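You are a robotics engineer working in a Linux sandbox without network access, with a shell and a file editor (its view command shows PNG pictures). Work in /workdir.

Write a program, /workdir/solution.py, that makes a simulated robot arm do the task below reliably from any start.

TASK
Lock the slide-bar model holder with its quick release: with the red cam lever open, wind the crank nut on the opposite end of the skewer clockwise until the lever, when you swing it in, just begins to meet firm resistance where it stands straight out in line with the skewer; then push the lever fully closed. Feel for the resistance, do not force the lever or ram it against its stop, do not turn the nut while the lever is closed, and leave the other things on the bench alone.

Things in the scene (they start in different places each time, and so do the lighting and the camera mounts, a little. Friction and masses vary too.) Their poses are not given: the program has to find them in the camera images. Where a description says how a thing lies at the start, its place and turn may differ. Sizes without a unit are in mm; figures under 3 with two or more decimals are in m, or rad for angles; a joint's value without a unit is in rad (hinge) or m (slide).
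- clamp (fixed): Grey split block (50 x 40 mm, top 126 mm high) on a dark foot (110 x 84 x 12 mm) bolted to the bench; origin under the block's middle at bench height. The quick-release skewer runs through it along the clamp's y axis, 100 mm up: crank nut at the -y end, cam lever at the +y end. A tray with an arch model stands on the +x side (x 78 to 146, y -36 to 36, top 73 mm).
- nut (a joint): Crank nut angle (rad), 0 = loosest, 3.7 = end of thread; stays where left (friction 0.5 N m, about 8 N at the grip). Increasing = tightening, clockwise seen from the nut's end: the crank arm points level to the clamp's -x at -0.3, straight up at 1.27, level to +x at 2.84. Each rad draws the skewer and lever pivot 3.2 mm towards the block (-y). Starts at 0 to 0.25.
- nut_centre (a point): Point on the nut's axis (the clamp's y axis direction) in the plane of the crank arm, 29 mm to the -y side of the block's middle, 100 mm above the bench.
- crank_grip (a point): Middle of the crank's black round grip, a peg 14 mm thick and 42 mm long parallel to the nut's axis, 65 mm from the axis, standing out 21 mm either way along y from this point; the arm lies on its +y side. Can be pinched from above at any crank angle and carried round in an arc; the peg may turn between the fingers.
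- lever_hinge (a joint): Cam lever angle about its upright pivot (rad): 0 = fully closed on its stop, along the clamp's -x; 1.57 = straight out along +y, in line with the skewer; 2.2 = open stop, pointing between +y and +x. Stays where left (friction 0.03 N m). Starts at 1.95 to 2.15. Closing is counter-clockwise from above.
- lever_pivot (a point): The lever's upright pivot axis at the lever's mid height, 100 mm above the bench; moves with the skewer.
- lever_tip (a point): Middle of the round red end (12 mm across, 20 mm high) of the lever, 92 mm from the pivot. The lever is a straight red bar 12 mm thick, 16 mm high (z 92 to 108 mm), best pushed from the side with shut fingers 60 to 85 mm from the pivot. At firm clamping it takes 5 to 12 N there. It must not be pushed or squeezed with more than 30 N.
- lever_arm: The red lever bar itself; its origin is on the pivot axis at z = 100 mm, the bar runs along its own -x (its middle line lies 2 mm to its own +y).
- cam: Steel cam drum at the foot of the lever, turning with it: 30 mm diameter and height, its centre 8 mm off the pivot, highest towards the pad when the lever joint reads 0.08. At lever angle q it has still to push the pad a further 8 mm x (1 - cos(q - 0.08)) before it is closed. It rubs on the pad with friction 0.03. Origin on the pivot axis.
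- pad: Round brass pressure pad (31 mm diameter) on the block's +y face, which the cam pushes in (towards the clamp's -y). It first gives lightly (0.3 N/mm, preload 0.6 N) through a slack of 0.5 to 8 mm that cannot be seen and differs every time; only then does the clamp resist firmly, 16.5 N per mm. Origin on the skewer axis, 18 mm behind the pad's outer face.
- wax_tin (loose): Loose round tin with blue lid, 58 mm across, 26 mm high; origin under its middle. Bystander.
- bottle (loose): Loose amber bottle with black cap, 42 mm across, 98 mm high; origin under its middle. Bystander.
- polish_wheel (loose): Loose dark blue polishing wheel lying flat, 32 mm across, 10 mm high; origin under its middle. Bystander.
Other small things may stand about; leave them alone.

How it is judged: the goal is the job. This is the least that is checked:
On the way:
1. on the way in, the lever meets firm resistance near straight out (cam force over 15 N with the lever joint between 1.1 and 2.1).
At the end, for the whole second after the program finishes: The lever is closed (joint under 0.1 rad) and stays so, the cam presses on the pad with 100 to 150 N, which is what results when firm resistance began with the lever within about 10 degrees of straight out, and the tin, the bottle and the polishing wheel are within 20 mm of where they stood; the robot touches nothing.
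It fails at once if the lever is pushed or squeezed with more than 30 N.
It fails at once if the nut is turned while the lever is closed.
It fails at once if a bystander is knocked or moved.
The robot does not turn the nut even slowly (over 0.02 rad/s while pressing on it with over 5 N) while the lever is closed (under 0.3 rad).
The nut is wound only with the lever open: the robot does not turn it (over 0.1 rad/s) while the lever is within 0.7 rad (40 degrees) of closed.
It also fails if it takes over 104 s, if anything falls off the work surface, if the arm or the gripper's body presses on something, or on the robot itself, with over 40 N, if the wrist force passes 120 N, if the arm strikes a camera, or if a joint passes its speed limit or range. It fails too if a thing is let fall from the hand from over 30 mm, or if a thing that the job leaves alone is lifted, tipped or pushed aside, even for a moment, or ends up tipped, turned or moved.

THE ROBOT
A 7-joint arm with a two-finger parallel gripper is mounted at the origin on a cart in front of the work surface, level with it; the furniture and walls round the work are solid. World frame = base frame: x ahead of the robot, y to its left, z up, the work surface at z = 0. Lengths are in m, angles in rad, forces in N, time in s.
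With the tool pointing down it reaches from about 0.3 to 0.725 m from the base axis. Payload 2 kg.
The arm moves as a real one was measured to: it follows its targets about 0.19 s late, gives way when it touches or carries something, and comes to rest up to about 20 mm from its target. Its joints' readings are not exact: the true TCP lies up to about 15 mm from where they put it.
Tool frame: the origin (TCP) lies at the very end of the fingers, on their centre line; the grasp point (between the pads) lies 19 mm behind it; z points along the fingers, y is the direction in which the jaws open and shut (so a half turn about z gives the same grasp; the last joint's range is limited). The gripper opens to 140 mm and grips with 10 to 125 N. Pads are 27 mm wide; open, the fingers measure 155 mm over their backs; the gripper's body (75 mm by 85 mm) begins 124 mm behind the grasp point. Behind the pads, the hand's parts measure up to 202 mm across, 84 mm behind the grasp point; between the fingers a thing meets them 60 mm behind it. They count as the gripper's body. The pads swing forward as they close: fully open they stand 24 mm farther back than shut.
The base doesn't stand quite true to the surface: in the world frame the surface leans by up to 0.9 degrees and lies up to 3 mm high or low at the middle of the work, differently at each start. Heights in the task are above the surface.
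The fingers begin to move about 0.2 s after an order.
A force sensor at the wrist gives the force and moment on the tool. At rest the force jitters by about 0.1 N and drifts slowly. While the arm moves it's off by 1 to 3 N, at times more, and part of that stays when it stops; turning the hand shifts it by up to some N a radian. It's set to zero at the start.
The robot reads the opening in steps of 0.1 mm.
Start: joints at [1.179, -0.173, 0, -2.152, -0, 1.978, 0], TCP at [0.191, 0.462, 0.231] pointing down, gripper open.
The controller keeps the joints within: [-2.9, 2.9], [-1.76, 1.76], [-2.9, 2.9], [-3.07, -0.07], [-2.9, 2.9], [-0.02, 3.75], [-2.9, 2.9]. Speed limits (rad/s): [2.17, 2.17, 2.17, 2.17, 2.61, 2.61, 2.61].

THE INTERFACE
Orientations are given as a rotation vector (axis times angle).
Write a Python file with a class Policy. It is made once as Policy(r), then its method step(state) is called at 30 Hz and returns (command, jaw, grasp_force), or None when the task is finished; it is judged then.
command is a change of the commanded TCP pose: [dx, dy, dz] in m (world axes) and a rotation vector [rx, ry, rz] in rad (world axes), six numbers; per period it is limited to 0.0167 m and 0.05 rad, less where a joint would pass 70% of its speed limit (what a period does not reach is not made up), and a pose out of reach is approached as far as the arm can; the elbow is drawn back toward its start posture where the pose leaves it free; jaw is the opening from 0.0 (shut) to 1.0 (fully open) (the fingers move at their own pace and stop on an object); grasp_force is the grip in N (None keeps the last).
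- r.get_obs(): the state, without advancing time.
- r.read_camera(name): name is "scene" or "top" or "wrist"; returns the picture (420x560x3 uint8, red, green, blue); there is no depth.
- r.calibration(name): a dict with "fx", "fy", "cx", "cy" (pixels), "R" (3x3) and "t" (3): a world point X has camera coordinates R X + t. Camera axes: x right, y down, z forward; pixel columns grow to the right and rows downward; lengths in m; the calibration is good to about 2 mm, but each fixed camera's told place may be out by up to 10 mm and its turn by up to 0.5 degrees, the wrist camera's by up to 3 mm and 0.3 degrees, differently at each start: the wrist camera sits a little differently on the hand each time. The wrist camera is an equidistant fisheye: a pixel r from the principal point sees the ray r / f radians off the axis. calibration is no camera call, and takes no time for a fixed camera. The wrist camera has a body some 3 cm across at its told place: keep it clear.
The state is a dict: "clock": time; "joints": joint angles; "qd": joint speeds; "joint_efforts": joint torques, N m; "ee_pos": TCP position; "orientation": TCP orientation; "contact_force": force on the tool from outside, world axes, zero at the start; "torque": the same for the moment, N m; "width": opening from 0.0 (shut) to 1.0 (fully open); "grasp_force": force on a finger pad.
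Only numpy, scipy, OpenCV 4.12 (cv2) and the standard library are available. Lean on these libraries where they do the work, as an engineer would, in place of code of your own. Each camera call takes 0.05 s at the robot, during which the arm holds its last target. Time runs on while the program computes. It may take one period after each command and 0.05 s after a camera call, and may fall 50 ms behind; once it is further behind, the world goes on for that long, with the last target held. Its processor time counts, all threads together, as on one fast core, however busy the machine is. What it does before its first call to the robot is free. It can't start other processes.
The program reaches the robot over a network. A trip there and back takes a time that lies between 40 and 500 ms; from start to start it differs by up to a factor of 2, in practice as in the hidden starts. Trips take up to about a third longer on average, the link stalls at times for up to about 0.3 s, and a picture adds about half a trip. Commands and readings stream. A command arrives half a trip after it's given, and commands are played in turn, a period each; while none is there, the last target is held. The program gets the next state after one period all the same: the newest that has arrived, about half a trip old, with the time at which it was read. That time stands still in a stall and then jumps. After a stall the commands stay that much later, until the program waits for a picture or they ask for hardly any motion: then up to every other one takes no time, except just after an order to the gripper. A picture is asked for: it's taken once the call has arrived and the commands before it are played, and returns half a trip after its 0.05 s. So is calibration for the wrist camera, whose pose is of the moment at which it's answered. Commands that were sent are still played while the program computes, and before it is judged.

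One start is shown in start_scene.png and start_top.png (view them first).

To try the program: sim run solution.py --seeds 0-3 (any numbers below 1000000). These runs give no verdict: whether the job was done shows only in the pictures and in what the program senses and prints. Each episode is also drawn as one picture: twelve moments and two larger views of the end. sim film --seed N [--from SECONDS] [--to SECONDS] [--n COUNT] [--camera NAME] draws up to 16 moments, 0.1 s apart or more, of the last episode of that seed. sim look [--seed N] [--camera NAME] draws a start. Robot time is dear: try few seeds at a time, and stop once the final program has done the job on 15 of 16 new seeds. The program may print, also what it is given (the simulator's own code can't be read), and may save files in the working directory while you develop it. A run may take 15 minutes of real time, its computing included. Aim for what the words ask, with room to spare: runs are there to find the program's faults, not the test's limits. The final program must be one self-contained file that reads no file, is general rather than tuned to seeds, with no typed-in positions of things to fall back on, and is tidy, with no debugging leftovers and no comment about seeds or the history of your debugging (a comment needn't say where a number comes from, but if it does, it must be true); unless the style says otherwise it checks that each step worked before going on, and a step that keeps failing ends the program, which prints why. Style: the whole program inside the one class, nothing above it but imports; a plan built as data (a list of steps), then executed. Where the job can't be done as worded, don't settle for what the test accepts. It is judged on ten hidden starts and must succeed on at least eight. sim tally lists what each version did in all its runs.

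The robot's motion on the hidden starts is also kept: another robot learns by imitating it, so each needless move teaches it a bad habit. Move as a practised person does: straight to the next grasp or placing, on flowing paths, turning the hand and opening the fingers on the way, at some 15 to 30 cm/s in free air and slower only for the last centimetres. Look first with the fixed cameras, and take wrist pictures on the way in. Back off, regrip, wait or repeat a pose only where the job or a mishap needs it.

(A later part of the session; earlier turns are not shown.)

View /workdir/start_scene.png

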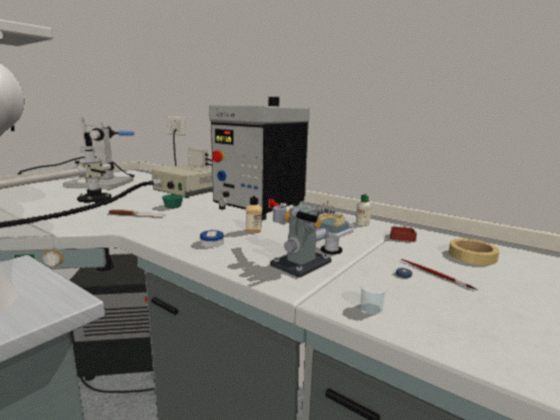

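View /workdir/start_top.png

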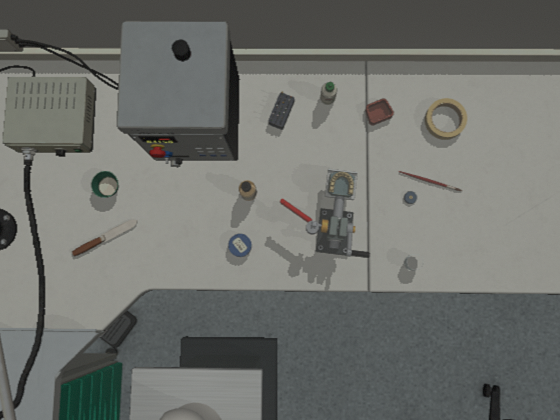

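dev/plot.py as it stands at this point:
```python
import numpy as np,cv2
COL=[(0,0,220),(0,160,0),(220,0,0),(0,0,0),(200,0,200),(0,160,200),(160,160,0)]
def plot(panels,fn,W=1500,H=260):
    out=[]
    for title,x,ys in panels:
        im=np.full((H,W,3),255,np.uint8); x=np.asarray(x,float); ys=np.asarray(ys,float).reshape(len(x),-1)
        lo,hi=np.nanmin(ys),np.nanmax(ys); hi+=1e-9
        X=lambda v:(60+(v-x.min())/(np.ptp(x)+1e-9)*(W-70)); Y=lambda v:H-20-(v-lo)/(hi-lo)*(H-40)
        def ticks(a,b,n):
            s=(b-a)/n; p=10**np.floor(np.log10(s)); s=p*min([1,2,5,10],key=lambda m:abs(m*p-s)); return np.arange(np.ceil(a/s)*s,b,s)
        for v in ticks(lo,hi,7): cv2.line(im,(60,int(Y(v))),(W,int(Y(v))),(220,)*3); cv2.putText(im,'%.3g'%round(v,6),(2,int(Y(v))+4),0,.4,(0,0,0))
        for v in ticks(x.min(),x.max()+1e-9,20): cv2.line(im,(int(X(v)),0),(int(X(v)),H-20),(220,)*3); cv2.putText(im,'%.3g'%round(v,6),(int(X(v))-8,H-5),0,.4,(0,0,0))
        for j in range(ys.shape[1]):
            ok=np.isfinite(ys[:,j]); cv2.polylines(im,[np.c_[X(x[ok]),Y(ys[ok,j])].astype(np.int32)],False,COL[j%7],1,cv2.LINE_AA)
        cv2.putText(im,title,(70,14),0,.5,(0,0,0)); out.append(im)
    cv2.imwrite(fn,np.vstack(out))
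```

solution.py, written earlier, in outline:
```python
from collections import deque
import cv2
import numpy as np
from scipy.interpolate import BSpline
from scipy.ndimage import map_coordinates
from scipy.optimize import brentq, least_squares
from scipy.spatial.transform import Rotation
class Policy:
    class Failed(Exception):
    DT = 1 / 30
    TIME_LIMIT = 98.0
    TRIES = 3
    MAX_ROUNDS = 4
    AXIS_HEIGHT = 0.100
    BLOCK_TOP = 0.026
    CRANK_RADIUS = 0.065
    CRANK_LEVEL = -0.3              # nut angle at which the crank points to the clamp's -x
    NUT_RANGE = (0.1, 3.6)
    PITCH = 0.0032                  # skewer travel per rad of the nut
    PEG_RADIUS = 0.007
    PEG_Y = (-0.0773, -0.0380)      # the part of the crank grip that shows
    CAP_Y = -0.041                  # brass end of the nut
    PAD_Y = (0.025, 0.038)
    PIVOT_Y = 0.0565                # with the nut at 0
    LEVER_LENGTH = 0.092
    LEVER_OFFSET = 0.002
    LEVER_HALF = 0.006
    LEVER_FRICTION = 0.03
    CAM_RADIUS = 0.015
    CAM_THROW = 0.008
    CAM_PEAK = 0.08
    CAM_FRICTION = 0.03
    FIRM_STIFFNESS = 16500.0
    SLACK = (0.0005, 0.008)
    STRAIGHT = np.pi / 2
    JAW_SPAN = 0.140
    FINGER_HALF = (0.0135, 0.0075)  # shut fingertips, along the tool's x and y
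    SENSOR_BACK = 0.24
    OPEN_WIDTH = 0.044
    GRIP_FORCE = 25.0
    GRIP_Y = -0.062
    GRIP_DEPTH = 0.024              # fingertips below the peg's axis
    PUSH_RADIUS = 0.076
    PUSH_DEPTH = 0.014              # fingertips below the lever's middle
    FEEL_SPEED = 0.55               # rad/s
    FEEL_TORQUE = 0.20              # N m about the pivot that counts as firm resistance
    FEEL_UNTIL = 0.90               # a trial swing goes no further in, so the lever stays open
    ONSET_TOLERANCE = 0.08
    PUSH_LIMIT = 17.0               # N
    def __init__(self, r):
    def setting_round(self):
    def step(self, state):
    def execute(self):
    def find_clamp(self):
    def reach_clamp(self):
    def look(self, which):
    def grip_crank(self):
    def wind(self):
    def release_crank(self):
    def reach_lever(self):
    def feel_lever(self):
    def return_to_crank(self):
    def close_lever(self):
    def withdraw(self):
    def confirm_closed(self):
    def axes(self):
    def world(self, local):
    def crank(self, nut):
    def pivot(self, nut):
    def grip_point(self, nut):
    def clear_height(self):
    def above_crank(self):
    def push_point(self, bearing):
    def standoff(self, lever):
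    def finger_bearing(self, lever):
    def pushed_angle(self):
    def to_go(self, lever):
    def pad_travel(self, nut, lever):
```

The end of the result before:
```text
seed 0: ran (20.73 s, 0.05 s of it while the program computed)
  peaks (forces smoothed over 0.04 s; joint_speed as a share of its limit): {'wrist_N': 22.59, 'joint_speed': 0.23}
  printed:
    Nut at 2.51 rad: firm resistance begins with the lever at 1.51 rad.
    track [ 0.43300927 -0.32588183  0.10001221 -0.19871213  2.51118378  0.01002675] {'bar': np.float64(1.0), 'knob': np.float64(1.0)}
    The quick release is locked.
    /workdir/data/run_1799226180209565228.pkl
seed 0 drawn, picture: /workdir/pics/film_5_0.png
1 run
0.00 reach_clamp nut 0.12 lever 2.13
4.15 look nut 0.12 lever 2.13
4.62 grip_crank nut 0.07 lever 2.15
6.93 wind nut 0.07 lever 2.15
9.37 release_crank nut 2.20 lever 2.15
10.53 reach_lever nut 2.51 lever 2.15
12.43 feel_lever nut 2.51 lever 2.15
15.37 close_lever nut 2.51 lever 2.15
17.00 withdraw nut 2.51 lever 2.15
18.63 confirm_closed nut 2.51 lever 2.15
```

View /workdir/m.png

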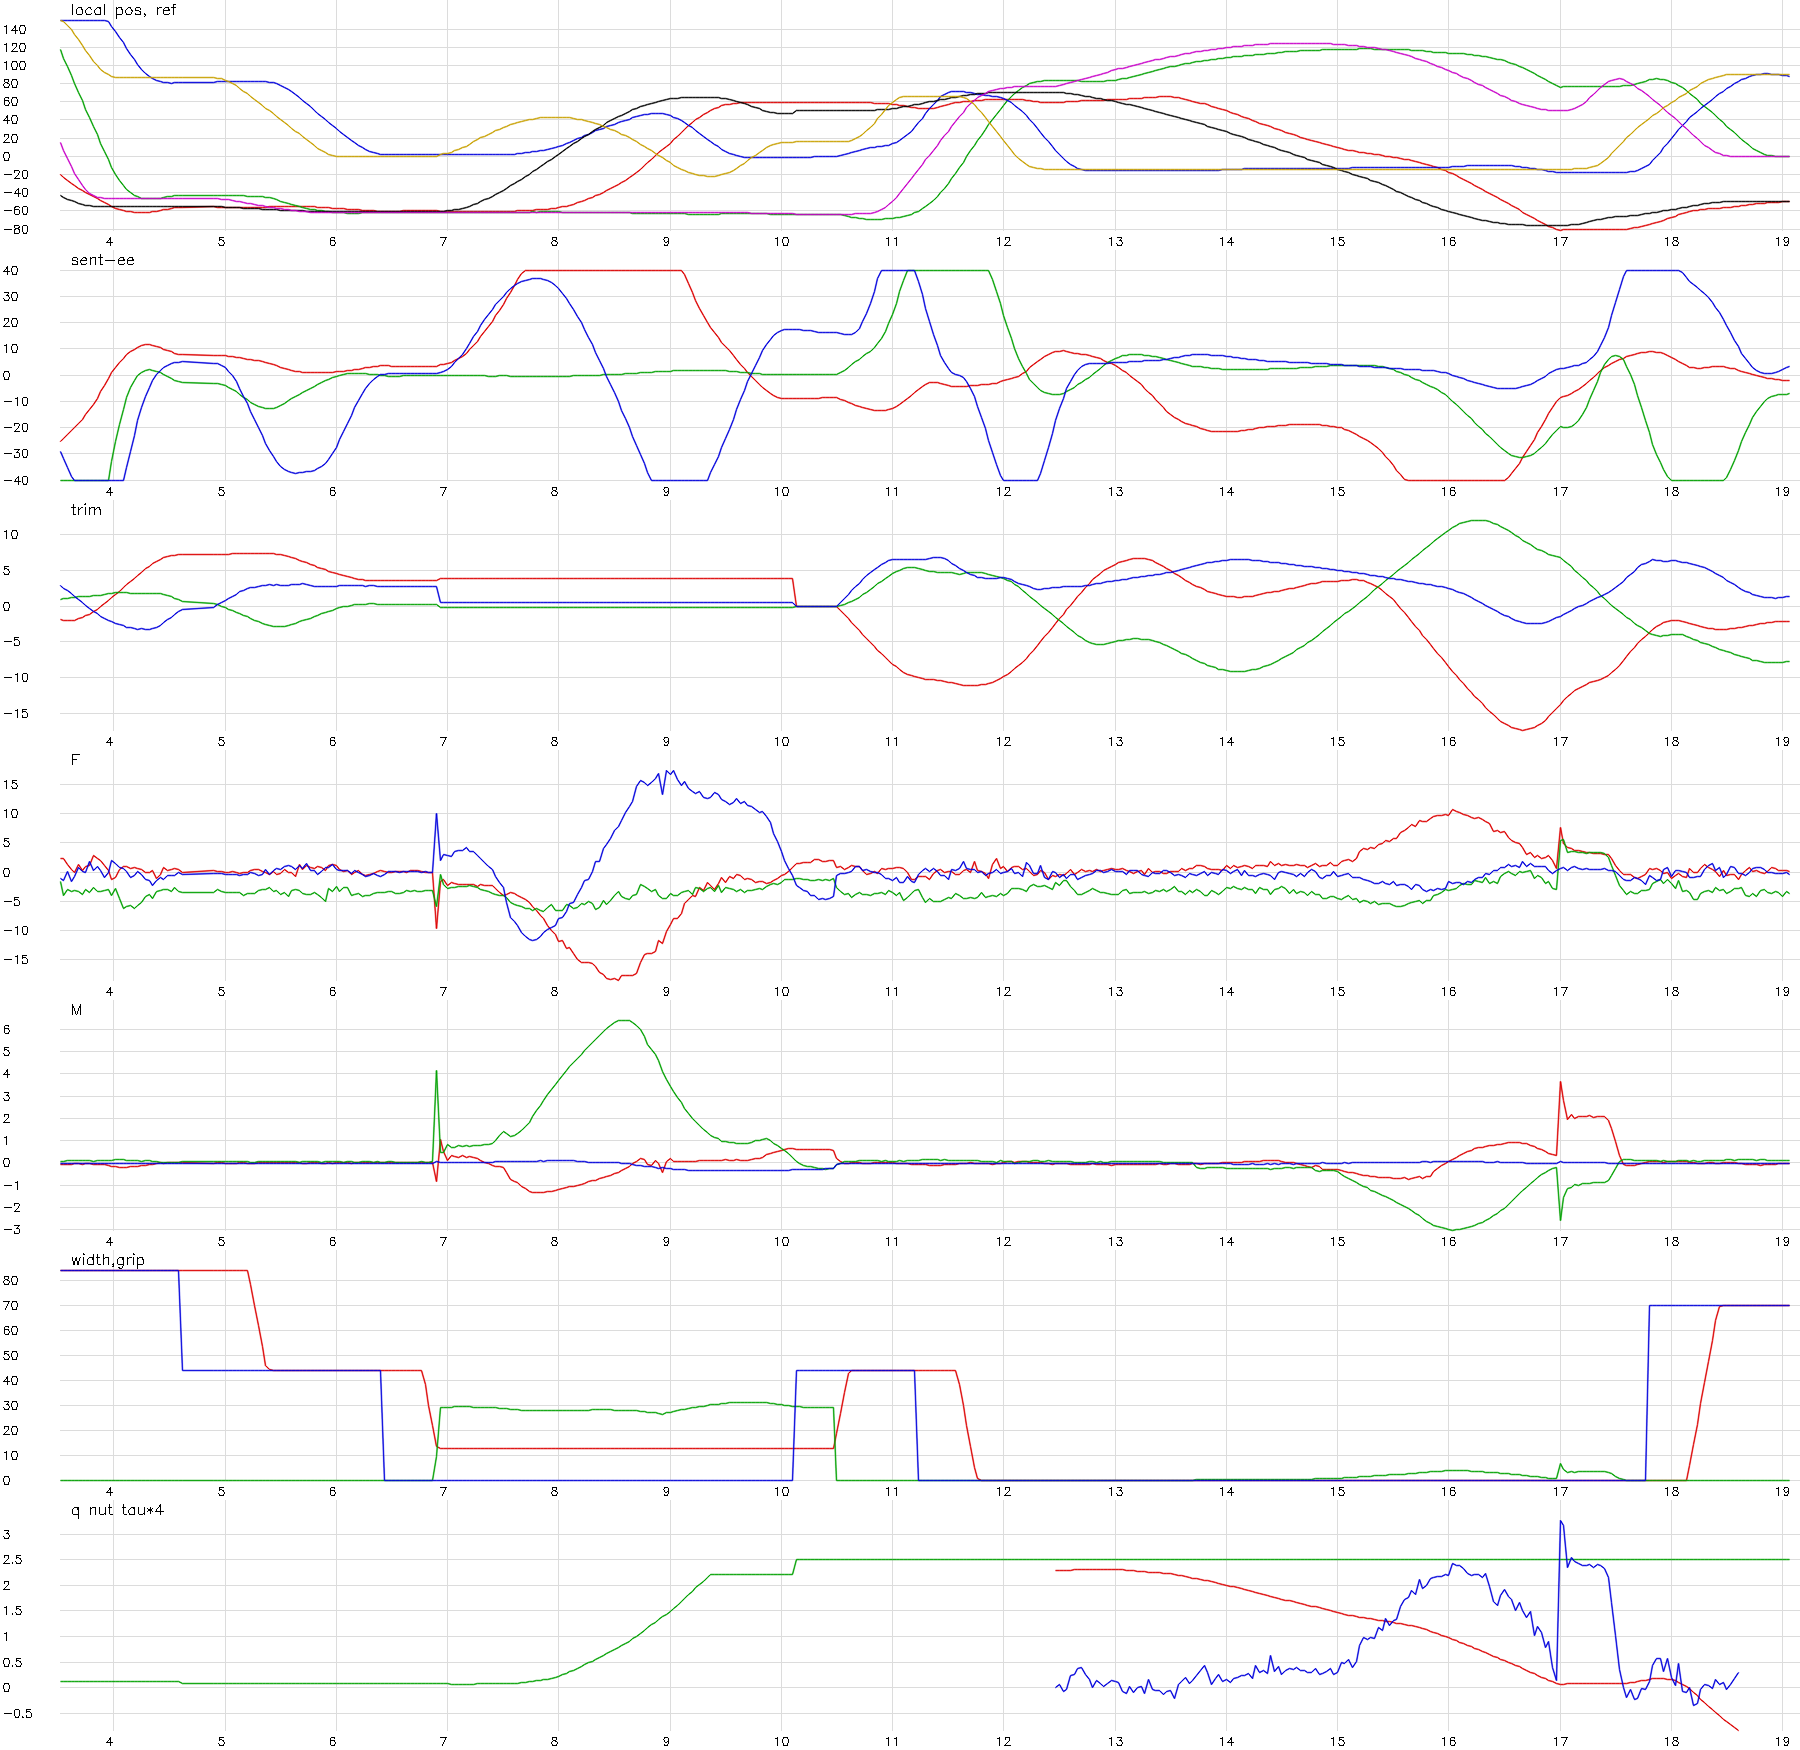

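```bash
cd /workdir; sim film --seed 0 --from 6 --to 18 --n 16 --camera wrist; cat > dev/d.py <<'E'
import pickle,glob,sys,cv2; sys.path.insert(0,'dev');sys.path.insert(0,'.')
from plot import *
from solution import Policy
from scipy.spatial.transform import Rotation as Ro
ims=[]
for f in sorted(glob.glob('data/surv*')):
    log,pics=pickle.load(open(f,'rb'))
    for j in(0,4,):
        im,c,_,st=pics[j]; w=st['width']*.07; R=Ro.from_rotvec(st['orientation'])
        big=cv2.resize(im[...,::-1],None,fx=6,fy=6,interpolation=cv2.INTER_CUBIC)
        big=(255*(big/255.)**.6).astype(np.uint8)
        for sgn in(-1,1):
            P=np.array([[x,sgn*y,0 if j else -.003] for x,y in((-.0135,w),(.0135,w),(.0135,w+.0075),(-.0135,w+.0075))])
            uv=Policy.project(dict(c,fisheye=True),R.apply(P)+st['ee_pos'])
            cv2.polylines(big,[(uv*6+3).astype(np.int32)],True,(0,255,0))
        ims.append(big[200*6:300*6,245*6:385*6])
cv2.imwrite('m0.png',np.vstack([np.hstack(ims[:2]),np.hstack(ims[2:])]))
log,pics,cals,fits=pickle.load(open(sorted(glob.glob('data/run*'))[-1],'rb'))
L=[l for l in log if l['tag'] in('feel_lever','close_lever')]
g=lambda k:np.array([l[k] for l in L]); W=np.c_[g('contact_force'),g('torque')]-L[-1]['zero']
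R=Ro.from_rotvec(g('orientation')).inv(); F=R.apply(W[:,:3]); M=R.apply(W[:,3:])
print('L',np.polyfit(F[:,0],M[:,1],1),np.polyfit(F[:,1],M[:,0],1), (M[:,1]@M[:,1])/(F[:,0]@M[:,1]),(M[:,0]@M[:,0])/(F[:,1]@M[:,0]))
E
python3 dev/d.py
```

View /workdir/m0.png

```text
picture: /workdir/pics/part_0_0.png
L [ 0.2855456 -0.0152561] [-0.30299658 -0.01197549] 0.32564442291280515 -0.30352930555152274
```

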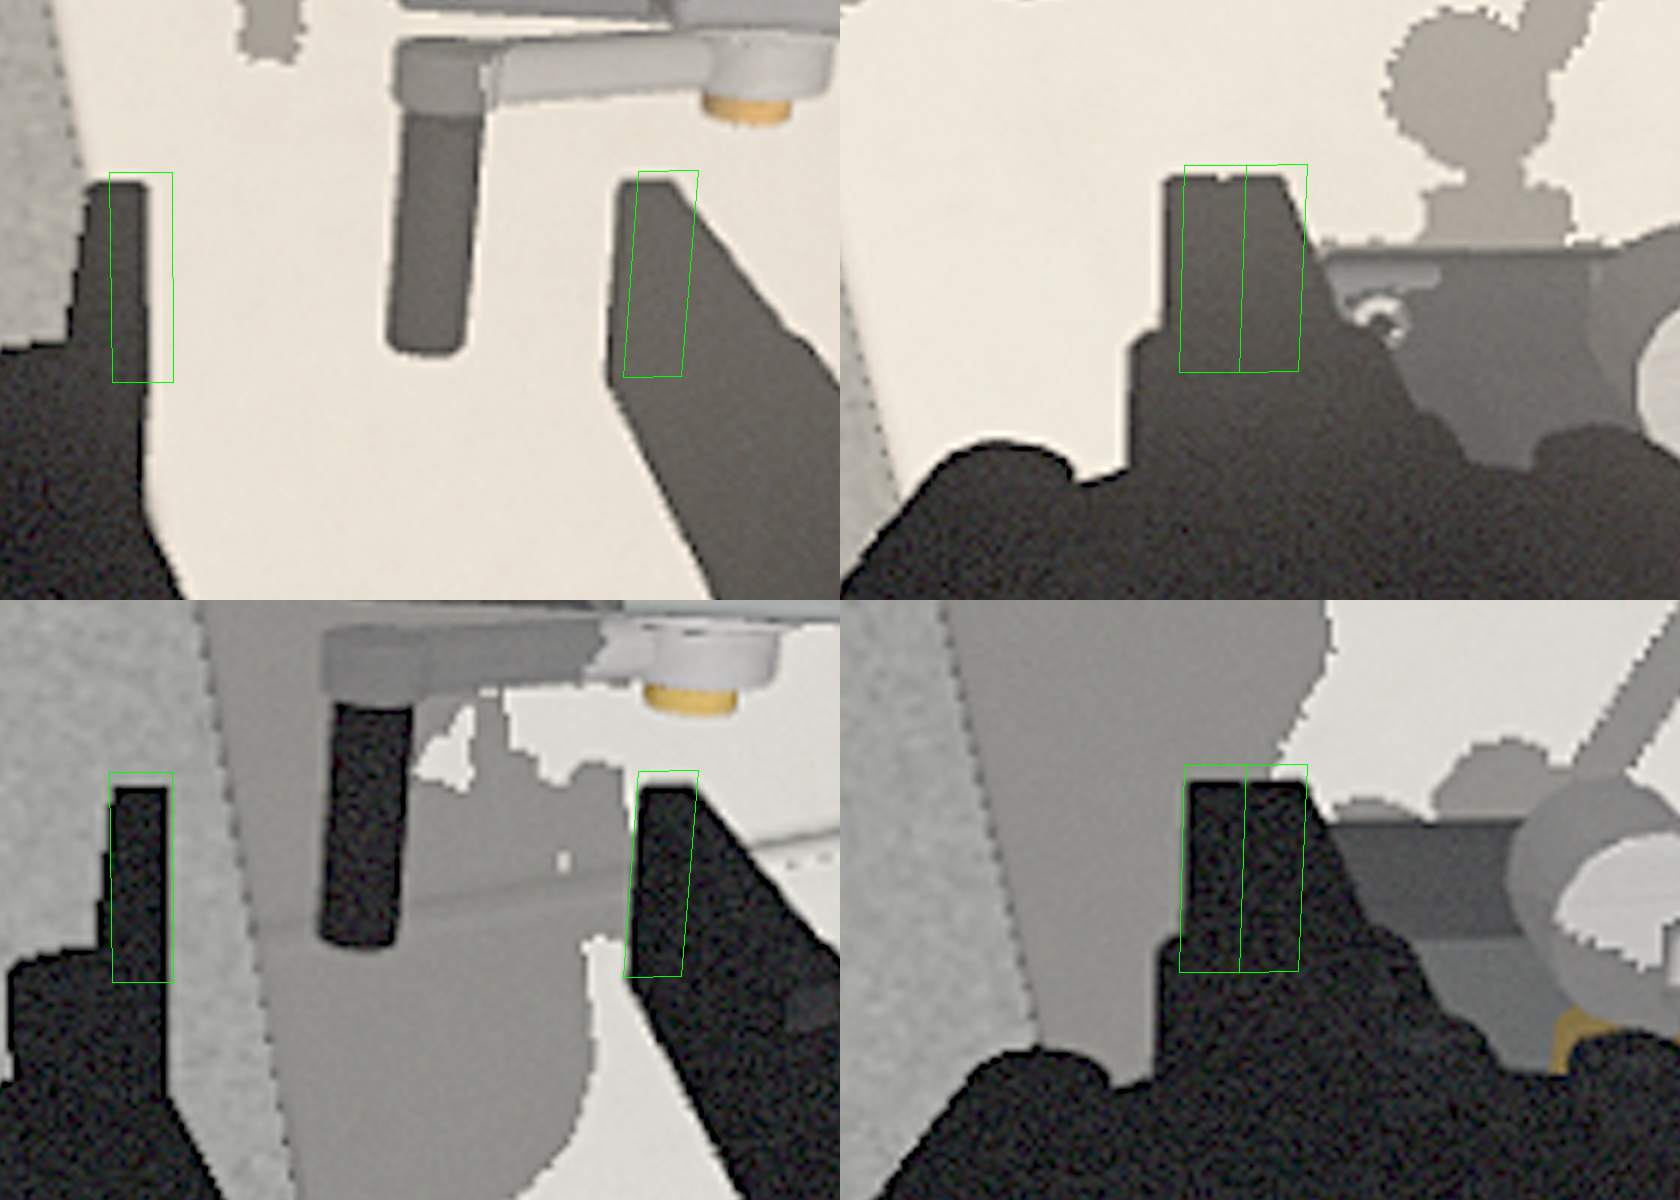

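View /workdir/pics/part_0_0.png

```bash
cd /workdir; cat > dev/e.py <<'E'
import pickle,glob,sys,cv2; sys.path.insert(0,'dev');sys.path.insert(0,'.')
from plot import *
from solution import Policy
from scipy.spatial.transform import Rotation as Ro
np.set_printoptions(precision=3,suppress=True,linewidth=170)
log,pics,cals,fits=pickle.load(open(sorted(glob.glob('data/run*'))[-1],'rb'))
for l in log:
    if 13.3<l['clock']<17.8:
        A=Ro.from_euler('z',l['heading']).inv(); R=Ro.from_rotvec(l['orientation']); W=np.r_[l['contact_force'],l['torque']]-l.get('zero',0)
        fin=l['ee_pos']+R.apply([0,0,-.014]); arm=fin-l['origin']-A.inv().apply([0,.0565-.0032*l['nut'],0])
        F=np.cross(W[3:],R.apply([0,0,1]))/.3
        print('%.2f'%l['clock'],A.apply(fin-l['origin'])*1e3,(A*R*Ro.from_euler('xz',[np.pi,-np.pi/2]).inv()).as_rotvec(),'q %.3f tau %.3f tauM %.3f Mz %.3f'%(l['q'],l['tau'],-(np.cross(arm,F)[2]+W[5]),W[5]),A.apply(F))
E
python3 dev/e.py
```

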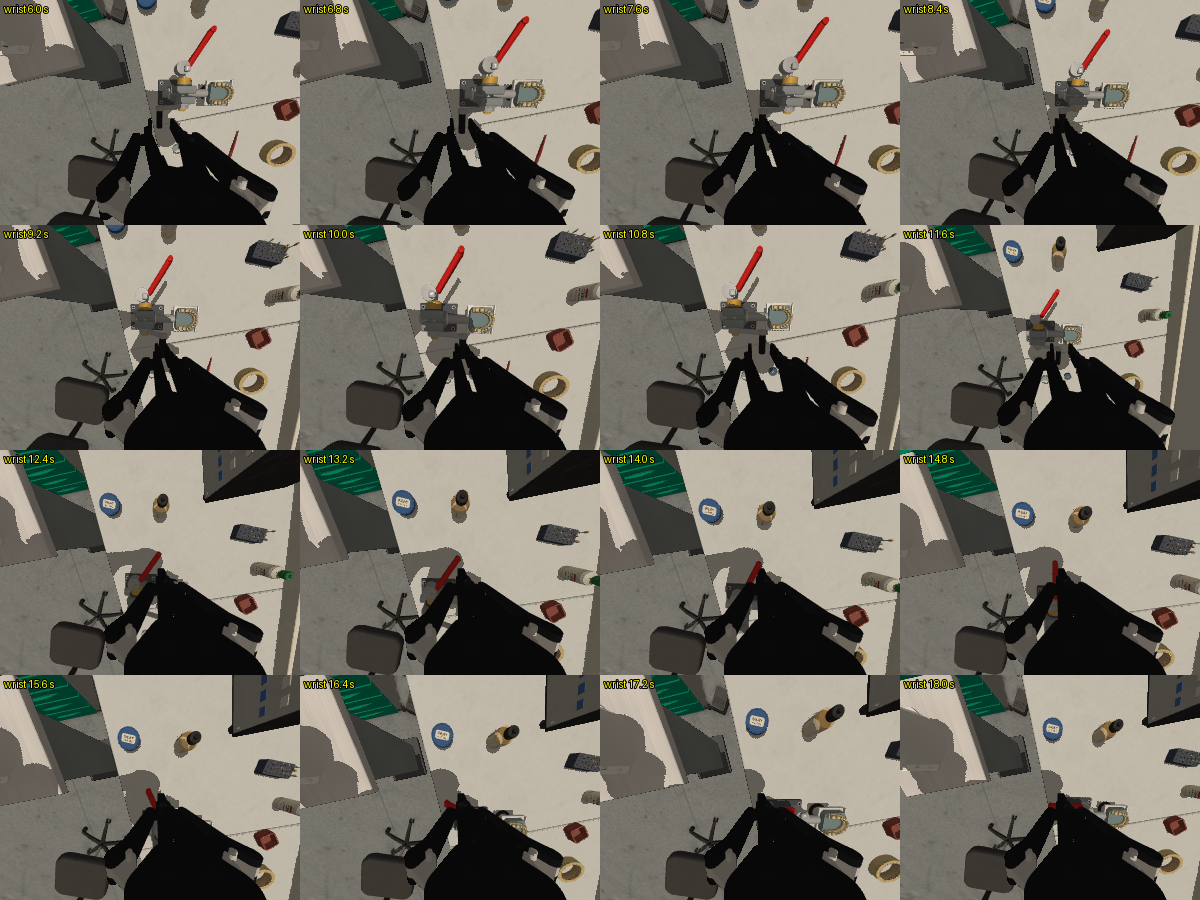

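```text
13.33 [65.022 93.019 -1.186] [0.018 0.013 0.017] q 2.254 tau -0.011 tauM -0.003 Mz -0.002 [-0.049  0.046  0.001]
13.37 [65.287 94.08  -1.192] [0.018 0.013 0.017] q 2.248 tau -0.015 tauM -0.002 Mz -0.001 [-0.003  0.047  0.001]
13.40 [65.537 95.108 -1.195] [0.018 0.013 0.017] q 2.243 tau -0.015 tauM -0.011 Mz 0.006 [0.009 0.079 0.001]
13.43 [65.7   96.109 -1.251] [0.018 0.013 0.018] q 2.237 tau -0.034 tauM 0.009 Mz -0.006 [ 0.102  0.029 -0.001]
13.47 [65.711 97.078 -1.349] [0.018 0.013 0.018] q 2.230 tau -0.020 tauM 0.005 Mz -0.003 [ 0.075  0.019 -0.001]
13.50 [65.511 98.036 -1.501] [0.018 0.014 0.018] q 2.221 tau -0.012 tauM 0.007 Mz -0.004 [ 0.109  0.039 -0.001]
13.53 [65.101 98.964 -1.667] [0.018 0.014 0.018] q 2.211 tau -0.053 tauM -0.001 Mz 0.002 [ 0.084  0.052 -0.   ]
13.57 [64.479 99.876 -1.829] [0.018 0.015 0.018] q 2.198 tau 0.015 tauM 0.015 Mz -0.008 [ 0.14  -0.001 -0.002]
13.60 [ 63.692 100.753  -1.965] [0.018 0.016 0.018] q 2.185 tau 0.029 tauM 0.004 Mz 0.003 [ 0.127  0.004 -0.002]
13.63 [ 62.786 101.592  -2.064] [0.018 0.017 0.018] q 2.171 tau 0.049 tauM 0.014 Mz -0.005 [ 0.113 -0.05  -0.003]
13.67 [ 61.782 102.375  -2.119] [0.018 0.018 0.018] q 2.156 tau 0.023 tauM -0.001 Mz 0.005 [ 0.088  0.023 -0.001]
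13.70 [ 60.693 103.129  -2.126] [0.018 0.018 0.018] q 2.141 tau 0.038 tauM 0.002 Mz 0.001 [ 0.103  0.04  -0.001]
13.73 [ 59.697 103.782  -2.063] [0.018 0.018 0.018] q 2.127 tau 0.059 tauM 0.056 Mz -0.019 [ 0.789  0.122 -0.012]
13.77 [ 58.786 104.375  -1.937] [0.017 0.017 0.018] q 2.114 tau 0.084 tauM 0.073 Mz -0.016 [ 1.041  0.026 -0.018]
13.80 [ 57.805 104.956  -1.801] [0.017 0.017 0.018] q 2.101 tau 0.107 tauM 0.062 Mz -0.014 [ 0.953  0.111 -0.014]
13.83 [ 56.728 105.523  -1.653] [0.017 0.016 0.018] q 2.087 tau 0.074 tauM 0.055 Mz -0.010 [ 0.861  0.08  -0.013]
13.87 [ 55.548 106.079  -1.498] [0.016 0.016 0.018] q 2.072 tau 0.017 tauM 0.043 Mz -0.001 [ 0.849  0.135 -0.012]
13.90 [ 54.284 106.634  -1.327] [0.016 0.016 0.018] q 2.056 tau 0.045 tauM 0.053 Mz -0.010 [ 0.872  0.159 -0.012]
13.93 [ 52.961 107.159  -1.139] [0.016 0.016 0.019] q 2.039 tau 0.066 tauM 0.060 Mz -0.014 [ 0.897  0.121 -0.013]
13.97 [ 51.578 107.675  -0.95 ] [0.016 0.016 0.019] q 2.022 tau 0.028 tauM 0.059 Mz -0.017 [ 0.893  0.208 -0.011]
14.00 [ 50.167 108.178  -0.752] [0.015 0.016 0.019] q 2.004 tau 0.039 tauM 0.059 Mz -0.013 [ 1.003  0.274 -0.012]
14.03 [ 48.725 108.658  -0.548] [0.015 0.016 0.019] q 1.986 tau 0.026 tauM 0.056 Mz -0.013 [ 0.927  0.274 -0.011]
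14.07 [ 47.256 109.113  -0.352] [0.015 0.016 0.019] q 1.968 tau 0.044 tauM 0.066 Mz -0.021 [ 0.936  0.243 -0.012]
14.10 [ 45.773 109.549  -0.163] [0.015 0.016 0.019] q 1.949 tau 0.048 tauM 0.069 Mz -0.024 [ 0.977  0.311 -0.011]
14.13 [ 44.284 109.97    0.019] [0.014 0.016 0.019] q 1.931 tau 0.059 tauM 0.066 Mz -0.022 [ 0.938  0.322 -0.011]
14.17 [ 42.791 110.375   0.191] [0.014 0.016 0.019] q 1.912 tau 0.058 tauM 0.071 Mz -0.023 [ 1.011  0.34  -0.012]
14.20 [ 41.298 110.759   0.346] [0.014 0.016 0.019] q 1.894 tau 0.070 tauM 0.070 Mz -0.025 [ 0.973  0.376 -0.011]
14.23 [ 39.816 111.147   0.492] [0.014 0.016 0.019] q 1.875 tau 0.045 tauM 0.062 Mz -0.019 [ 0.966  0.427 -0.01 ]
14.27 [ 38.337 111.534   0.617] [0.013 0.016 0.02 ] q 1.857 tau 0.107 tauM 0.072 Mz -0.028 [ 0.965  0.453 -0.01 ]
14.30 [ 36.863 111.915   0.72 ] [0.013 0.017 0.02 ] q 1.838 tau 0.075 tauM 0.077 Mz -0.030 [ 1.001  0.428 -0.011]
14.33 [ 35.404 112.31    0.808] [0.013 0.017 0.02 ] q 1.820 tau 0.084 tauM 0.066 Mz -0.020 [ 0.986  0.48  -0.011]
14.37 [ 33.952 112.711   0.871] [0.013 0.017 0.02 ] q 1.801 tau 0.069 tauM 0.066 Mz -0.019 [ 1.005  0.517 -0.011]
14.40 [ 32.515 113.107   0.922] [0.012 0.017 0.02 ] q 1.783 tau 0.158 tauM 0.078 Mz -0.025 [ 1.076  0.493 -0.012]
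14.43 [ 31.084 113.517   0.943] [0.012 0.017 0.02 ] q 1.765 tau 0.078 tauM 0.069 Mz -0.020 [ 0.999  0.498 -0.011]
14.47 [ 29.67  113.938   0.95 ] [0.012 0.017 0.02 ] q 1.747 tau 0.104 tauM 0.072 Mz -0.021 [ 1.024  0.519 -0.012]
14.50 [ 28.263 114.34    0.937] [0.012 0.017 0.02 ] q 1.729 tau 0.064 tauM 0.065 Mz -0.015 [ 0.933  0.386 -0.012]
14.53 [ 26.868 114.716   0.922] [0.011 0.018 0.02 ] q 1.711 tau 0.084 tauM 0.067 Mz -0.017 [ 0.844  0.205 -0.013]
14.57 [ 25.495 115.033   0.919] [0.011 0.018 0.02 ] q 1.694 tau 0.096 tauM 0.065 Mz -0.013 [ 0.865  0.222 -0.013]
14.60 [ 24.136 115.319   0.925] [0.011 0.018 0.02 ] q 1.677 tau 0.089 tauM 0.078 Mz -0.022 [ 0.922  0.211 -0.014]
14.63 [ 22.789 115.594   0.923] [0.011 0.018 0.02 ] q 1.661 tau 0.100 tauM 0.066 Mz -0.012 [ 0.833  0.082 -0.014]
14.67 [ 21.455 115.844   0.918] [0.011 0.018 0.02 ] q 1.644 tau 0.084 tauM 0.071 Mz -0.014 [ 0.848  0.014 -0.015]
14.70 [ 20.128 116.072   0.91 ] [0.01  0.018 0.02 ] q 1.628 tau 0.083 tauM 0.067 Mz -0.008 [ 0.813 -0.186 -0.017]
14.73 [ 18.811 116.254   0.909] [0.01  0.018 0.02 ] q 1.611 tau 0.072 tauM 0.065 Mz -0.003 [ 0.832 -0.293 -0.018]
14.77 [ 17.504 116.427   0.91 ] [0.01  0.018 0.02 ] q 1.595 tau 0.075 tauM 0.066 Mz 0.001 [ 0.863 -0.463 -0.02 ]
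14.80 [ 16.25  116.551   0.926] [0.01  0.018 0.02 ] q 1.580 tau 0.093 tauM 0.083 Mz 0.007 [ 1.288 -0.151 -0.024]
14.83 [ 15.116 116.723   0.96 ] [0.009 0.017 0.019] q 1.564 tau 0.065 tauM 0.087 Mz 0.011 [ 1.374 -0.338 -0.027]
14.87 [ 13.987 116.924   0.955] [0.009 0.017 0.019] q 1.543 tau 0.068 tauM 0.072 Mz 0.025 [ 1.252 -0.852 -0.029]
14.90 [ 12.869 117.079   0.948] [0.009 0.016 0.019] q 1.523 tau 0.078 tauM 0.080 Mz 0.017 [ 1.26  -0.813 -0.028]
14.93 [ 11.748 117.211   0.963] [0.009 0.016 0.019] q 1.503 tau 0.092 tauM 0.074 Mz 0.025 [ 1.307 -0.748 -0.027]
14.97 [ 10.593 117.357   0.971] [0.008 0.016 0.019] q 1.482 tau 0.063 tauM 0.079 Mz 0.020 [ 1.31  -0.794 -0.027]
15.00 [  9.423 117.519   0.982] [0.008 0.015 0.019] q 1.461 tau 0.073 tauM 0.086 Mz 0.017 [ 1.376 -0.815 -0.028]
15.03 [  8.383 117.662   1.019] [0.008 0.015 0.019] q 1.443 tau 0.122 tauM 0.121 Mz 0.017 [ 1.869 -1.022 -0.035]
15.07 [  7.505 117.771   1.065] [0.007 0.014 0.019] q 1.427 tau 0.118 tauM 0.136 Mz 0.027 [ 2.233 -1.133 -0.039]
15.10 [  6.733 117.865   1.102] [0.007 0.012 0.018] q 1.413 tau 0.136 tauM 0.162 Mz 0.023 [ 2.548 -1.208 -0.04 ]
15.13 [  6.027 117.941   1.133] [0.006 0.011 0.018] q 1.401 tau 0.101 tauM 0.173 Mz 0.029 [ 2.806 -1.315 -0.04 ]
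15.17 [  5.369 118.001   1.168] [0.006 0.01  0.018] q 1.390 tau 0.128 tauM 0.181 Mz 0.040 [ 3.061 -1.433 -0.038]
15.20 [  4.726 118.045   1.199] [0.005 0.008 0.018] q 1.378 tau 0.208 tauM 0.203 Mz 0.042 [ 3.404 -1.57  -0.037]
15.23 [  4.089 118.061   1.227] [0.005 0.007 0.018] q 1.367 tau 0.243 tauM 0.221 Mz 0.040 [ 3.654 -1.646 -0.033]
15.27 [  3.444 118.061   1.239] [0.004 0.006 0.018] q 1.356 tau 0.233 tauM 0.232 Mz 0.044 [ 3.883 -1.735 -0.029]
15.30 [  2.799 118.033   1.253] [0.004 0.004 0.017] q 1.344 tau 0.247 tauM 0.253 Mz 0.045 [ 4.214 -1.783 -0.025]
15.33 [  2.149 117.985   1.257] [0.004 0.003 0.017] q 1.333 tau 0.238 tauM 0.265 Mz 0.046 [ 4.418 -1.85  -0.019]
15.37 [  1.499 117.927   1.262] [0.003 0.002 0.017] q 1.321 tau 0.292 tauM 0.284 Mz 0.043 [ 4.67  -1.938 -0.013]
15.40 [  0.846 117.845   1.26 ] [0.003 0.    0.016] q 1.310 tau 0.281 tauM 0.288 Mz 0.058 [ 4.963 -1.926 -0.006]
15.43 [  0.19  117.756   1.261] [ 0.002 -0.001  0.016] q 1.298 tau 0.336 tauM 0.326 Mz 0.036 [ 5.209 -2.025  0.001]
15.47 [ -0.469 117.662   1.26 ] [ 0.002 -0.002  0.015] q 1.286 tau 0.302 tauM 0.323 Mz 0.053 [ 5.446 -2.031  0.01 ]
15.50 [ -1.13  117.56    1.267] [ 0.001 -0.004  0.015] q 1.274 tau 0.330 tauM 0.336 Mz 0.058 [ 5.735 -2.129  0.019]
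15.53 [ -1.816 117.438   1.264] [ 0.001 -0.005  0.014] q 1.262 tau 0.332 tauM 0.353 Mz 0.060 [ 6.039 -2.16   0.028]
15.57 [ -2.513 117.309   1.269] [ 0.    -0.006  0.014] q 1.249 tau 0.398 tauM 0.374 Mz 0.058 [ 6.347 -2.176  0.039]
15.60 [ -3.239 117.166   1.269] [ 0.    -0.008  0.013] q 1.236 tau 0.430 tauM 0.401 Mz 0.049 [ 6.639 -2.052  0.051]
15.63 [ -4.002 117.009   1.274] [-0.    -0.009  0.013] q 1.222 tau 0.442 tauM 0.406 Mz 0.067 [ 7.034 -2.22   0.064]
15.67 [ -4.812 116.809   1.275] [-0.001 -0.01   0.012] q 1.207 tau 0.476 tauM 0.422 Mz 0.069 [ 7.336 -2.133  0.078]
15.70 [ -5.722 116.57    1.264] [-0.001 -0.012  0.011] q 1.190 tau 0.456 tauM 0.446 Mz 0.065 [ 7.677 -2.024  0.093]
15.73 [ -6.721 116.29    1.263] [-0.002 -0.013  0.01 ] q 1.172 tau 0.531 tauM 0.474 Mz 0.063 [ 8.099 -1.869  0.109]
15.77 [ -7.808 115.966   1.276] [-0.002 -0.015  0.009] q 1.152 tau 0.485 tauM 0.479 Mz 0.079 [ 8.508 -2.073  0.128]
15.80 [ -8.965 115.579   1.281] [-0.003 -0.016  0.008] q 1.130 tau 0.499 tauM 0.508 Mz 0.073 [ 8.905 -1.835  0.148]
15.83 [-10.203 115.146   1.282] [-0.003 -0.018  0.006] q 1.106 tau 0.532 tauM 0.536 Mz 0.064 [ 9.275 -1.787  0.169]
15.87 [-11.513 114.687   1.305] [-0.004 -0.019  0.005] q 1.081 tau 0.536 tauM 0.535 Mz 0.084 [ 9.546 -1.141  0.187]
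15.90 [-12.953 114.312   1.39 ] [-0.004 -0.02   0.003] q 1.055 tau 0.541 tauM 0.539 Mz 0.088 [ 9.638 -0.639  0.2  ]
15.93 [-14.499 114.025   1.559] [-0.004 -0.021  0.002] q 1.029 tau 0.545 tauM 0.552 Mz 0.091 [ 9.842 -0.171  0.212]
15.97 [-16.135 113.805   1.776] [-0.005 -0.022  0.001] q 1.002 tau 0.553 tauM 0.562 Mz 0.093 [10.02   0.059  0.224]
16.00 [-17.845 113.615   2.032] [-0.005 -0.023 -0.   ] q 0.975 tau 0.548 tauM 0.583 Mz 0.083 [10.115  0.395  0.233]
16.03 [-19.632 113.421   2.307] [-0.005 -0.024 -0.002] q 0.948 tau 0.605 tauM 0.583 Mz 0.094 [10.203  0.704  0.24 ]
16.07 [-21.505 113.215   2.588] [-0.005 -0.024 -0.003] q 0.920 tau 0.595 tauM 0.588 Mz 0.091 [10.159  1.012  0.243]
16.10 [-23.458 112.977   2.866] [-0.006 -0.025 -0.004] q 0.891 tau 0.596 tauM 0.592 Mz 0.090 [10.112  1.271  0.244]
16.13 [-25.488 112.702   3.143] [-0.006 -0.025 -0.006] q 0.862 tau 0.582 tauM 0.595 Mz 0.088 [10.025  1.559  0.242]
16.17 [-27.601 112.369   3.402] [-0.006 -0.025 -0.007] q 0.832 tau 0.559 tauM 0.594 Mz 0.089 [9.892 1.869 0.237]
16.20 [-29.783 111.974   3.639] [-0.005 -0.025 -0.008] q 0.802 tau 0.546 tauM 0.590 Mz 0.086 [9.682 2.04  0.23 ]
16.23 [-32.003 111.502   3.845] [-0.005 -0.025 -0.008] q 0.771 tau 0.551 tauM 0.585 Mz 0.088 [9.515 2.286 0.223]
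16.27 [-34.243 110.946   4.017] [-0.005 -0.025 -0.008] q 0.740 tau 0.552 tauM 0.575 Mz 0.090 [9.293 2.464 0.215]
16.30 [-36.508 110.319   4.143] [-0.005 -0.024 -0.008] q 0.710 tau 0.537 tauM 0.576 Mz 0.079 [9.07  2.551 0.208]
16.33 [-38.773 109.607   4.238] [-0.004 -0.024 -0.009] q 0.679 tau 0.558 tauM 0.575 Mz 0.066 [8.781 2.694 0.199]
16.37 [-41.046 108.812   4.28 ] [-0.004 -0.024 -0.009] q 0.649 tau 0.493 tauM 0.561 Mz 0.065 [8.455 2.817 0.188]
16.40 [-43.306 107.95    4.282] [-0.004 -0.023 -0.009] q 0.619 tau 0.421 tauM 0.537 Mz 0.068 [8.103 2.855 0.178]
16.43 [-45.565 107.021   4.233] [-0.003 -0.023 -0.009] q 0.589 tau 0.399 tauM 0.516 Mz 0.073 [7.763 2.95  0.168]
16.47 [-47.816 106.019   4.13 ] [-0.002 -0.022 -0.009] q 0.559 tau 0.448 tauM 0.501 Mz 0.066 [7.345 3.013 0.157]
16.50 [-50.063 104.94    3.972] [-0.002 -0.022 -0.009] q 0.530 tau 0.482 tauM 0.486 Mz 0.064 [6.938 3.155 0.146]
16.53 [-52.318 103.743   3.756] [-0.001 -0.021 -0.009] q 0.500 tau 0.448 tauM 0.463 Mz 0.058 [6.413 3.186 0.132]
16.57 [-54.595 102.416   3.471] [-0.    -0.02  -0.009] q 0.469 tau 0.429 tauM 0.455 Mz 0.039 [5.89  3.227 0.119]
16.60 [-56.882 100.944   3.126] [ 0.001 -0.019 -0.01 ] q 0.438 tau 0.378 tauM 0.423 Mz 0.042 [5.369 3.232 0.106]
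16.63 [-59.2    99.328   2.708] [ 0.001 -0.018 -0.01 ] q 0.406 tau 0.414 tauM 0.389 Mz 0.044 [4.783 3.216 0.093]
16.67 [-61.543  97.571   2.215] [ 0.002 -0.017 -0.011] q 0.373 tau 0.379 tauM 0.372 Mz 0.030 [4.277 3.107 0.081]
16.70 [-63.886  95.684   1.659] [ 0.003 -0.016 -0.011] q 0.340 tau 0.345 tauM 0.352 Mz 0.019 [3.769 3.028 0.07 ]
16.73 [-66.209  93.667   1.049] [ 0.004 -0.015 -0.012] q 0.306 tau 0.374 tauM 0.315 Mz 0.019 [3.303 2.792 0.061]
16.77 [-68.5    91.564   0.378] [ 0.005 -0.013 -0.013] q 0.273 tau 0.256 tauM 0.291 Mz 0.008 [2.836 2.583 0.051]
16.80 [-70.73   89.378  -0.332] [ 0.006 -0.012 -0.014] q 0.240 tau 0.299 tauM 0.259 Mz 0.010 [2.398 2.417 0.044]
16.83 [-72.875  87.11   -1.062] [ 0.007 -0.01  -0.014] q 0.208 tau 0.268 tauM 0.231 Mz 0.004 [1.949 2.18  0.036]
16.87 [-74.91   84.757  -1.793] [ 0.008 -0.009 -0.015] q 0.176 tau 0.198 tauM 0.207 Mz -0.007 [1.616 1.884 0.029]
16.90 [-76.815  82.381  -2.508] [ 0.008 -0.007 -0.016] q 0.145 tau 0.224 tauM 0.169 Mz 0.002 [1.339 1.624 0.023]
16.93 [-78.598  80.046  -3.143] [ 0.008 -0.006 -0.016] q 0.116 tau 0.100 tauM 0.134 Mz 0.005 [0.986 1.378 0.017]
16.97 [-80.206  77.785  -3.663] [ 0.009 -0.004 -0.017] q 0.089 tau 0.037 tauM 0.115 Mz 0.009 [0.853 1.234 0.014]
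17.00 [-81.153  76.08   -3.919] [ 0.009 -0.004 -0.016] q 0.069 tau 0.819 tauM 1.139 Mz 0.105 [ 8.768 12.345  0.147]
17.03 [-80.953  76.292  -3.789] [ 0.01  -0.005 -0.014] q 0.071 tau 0.791 tauM 0.857 Mz 0.064 [5.293 9.567 0.124]
17.07 [-80.868  76.513  -3.791] [ 0.01  -0.005 -0.012] q 0.074 tau 0.589 tauM 0.582 Mz 0.070 [3.931 6.694 0.087]
17.10 [-80.868  76.52   -3.792] [ 0.01  -0.005 -0.012] q 0.074 tau 0.635 tauM 0.668 Mz 0.038 [3.79  7.418 0.094]
17.13 [-80.865  76.521  -3.789] [ 0.01  -0.005 -0.011] q 0.074 tau 0.617 tauM 0.606 Mz 0.046 [3.419 6.873 0.086]
17.17 [-80.866  76.517  -3.788] [ 0.01  -0.005 -0.01 ] q 0.074 tau 0.606 tauM 0.645 Mz 0.036 [3.586 7.179 0.09 ]
17.20 [-80.865  76.516  -3.787] [ 0.01  -0.005 -0.009] q 0.074 tau 0.597 tauM 0.627 Mz 0.039 [3.271 7.101 0.088]
17.23 [-80.867  76.51   -3.787] [ 0.01  -0.005 -0.009] q 0.074 tau 0.595 tauM 0.632 Mz 0.032 [3.224 7.095 0.088]
17.27 [-80.867  76.509  -3.788] [ 0.01  -0.005 -0.009] q 0.074 tau 0.603 tauM 0.644 Mz 0.034 [3.268 7.245 0.089]
17.30 [-80.868  76.508  -3.788] [ 0.01  -0.005 -0.008] q 0.074 tau 0.588 tauM 0.621 Mz 0.036 [3.067 7.057 0.086]
17.33 [-80.872  76.509  -3.793] [ 0.01  -0.005 -0.008] q 0.074 tau 0.602 tauM 0.639 Mz 0.029 [3.135 7.175 0.088]
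17.37 [-80.867  76.51   -3.787] [ 0.01  -0.005 -0.008] q 0.074 tau 0.596 tauM 0.629 Mz 0.031 [3.14  7.067 0.087]
17.40 [-80.865  76.508  -3.786] [ 0.01  -0.005 -0.008] q 0.074 tau 0.580 tauM 0.627 Mz 0.035 [3.052 7.124 0.087]
17.43 [-80.844  76.553  -3.783] [ 0.01  -0.005 -0.008] q 0.074 tau 0.539 tauM 0.592 Mz 0.020 [2.826 6.594 0.08 ]
17.47 [-80.783  76.672  -3.772] [ 0.01  -0.005 -0.008] q 0.076 tau 0.418 tauM 0.475 Mz 0.015 [2.014 5.364 0.064]
17.50 [-80.696  76.874  -3.765] [ 0.01  -0.005 -0.007] q 0.078 tau 0.253 tauM 0.293 Mz 0.004 [0.954 3.354 0.038]
17.53 [-80.613  77.089  -3.763] [ 0.01  -0.005 -0.007] q 0.080 tau 0.089 tauM 0.097 Mz 0.006 [-0.074  1.312  0.013]
17.57 [-80.481  77.291  -3.722] [ 0.01  -0.005 -0.006] q 0.083 tau 0.002 tauM -0.009 Mz 0.001 [-0.281  0.005 -0.001]
17.60 [-80.175  77.573  -3.585] [ 0.009 -0.005 -0.005] q 0.086 tau -0.048 tauM -0.020 Mz -0.001 [-0.37  -0.137 -0.003]
17.63 [-79.558  78.064  -3.248] [ 0.009 -0.006 -0.003] q 0.092 tau -0.006 tauM -0.020 Mz -0.003 [-0.364 -0.164 -0.004]
17.67 [-78.803  78.898  -2.602] [ 0.008 -0.006 -0.001] q 0.103 tau -0.056 tauM -0.019 Mz -0.000 [-0.26  -0.149 -0.003]
17.70 [-78.022  80.071  -1.512] [ 0.008 -0.005  0.003] q 0.117 tau -0.052 tauM -0.001 Mz -0.005 [-0.239  0.02  -0.001]
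17.73 [-77.198  81.419   0.16 ] [ 0.008 -0.004  0.007] q 0.134 tau -0.005 tauM 0.004 Mz -0.006 [-0.238  0.084 -0.   ]
17.77 [-76.316  82.751   2.486] [ 0.008 -0.003  0.01 ] q 0.150 tau -0.008 tauM 0.003 Mz 0.009 [-0.199  0.248  0.001]
```

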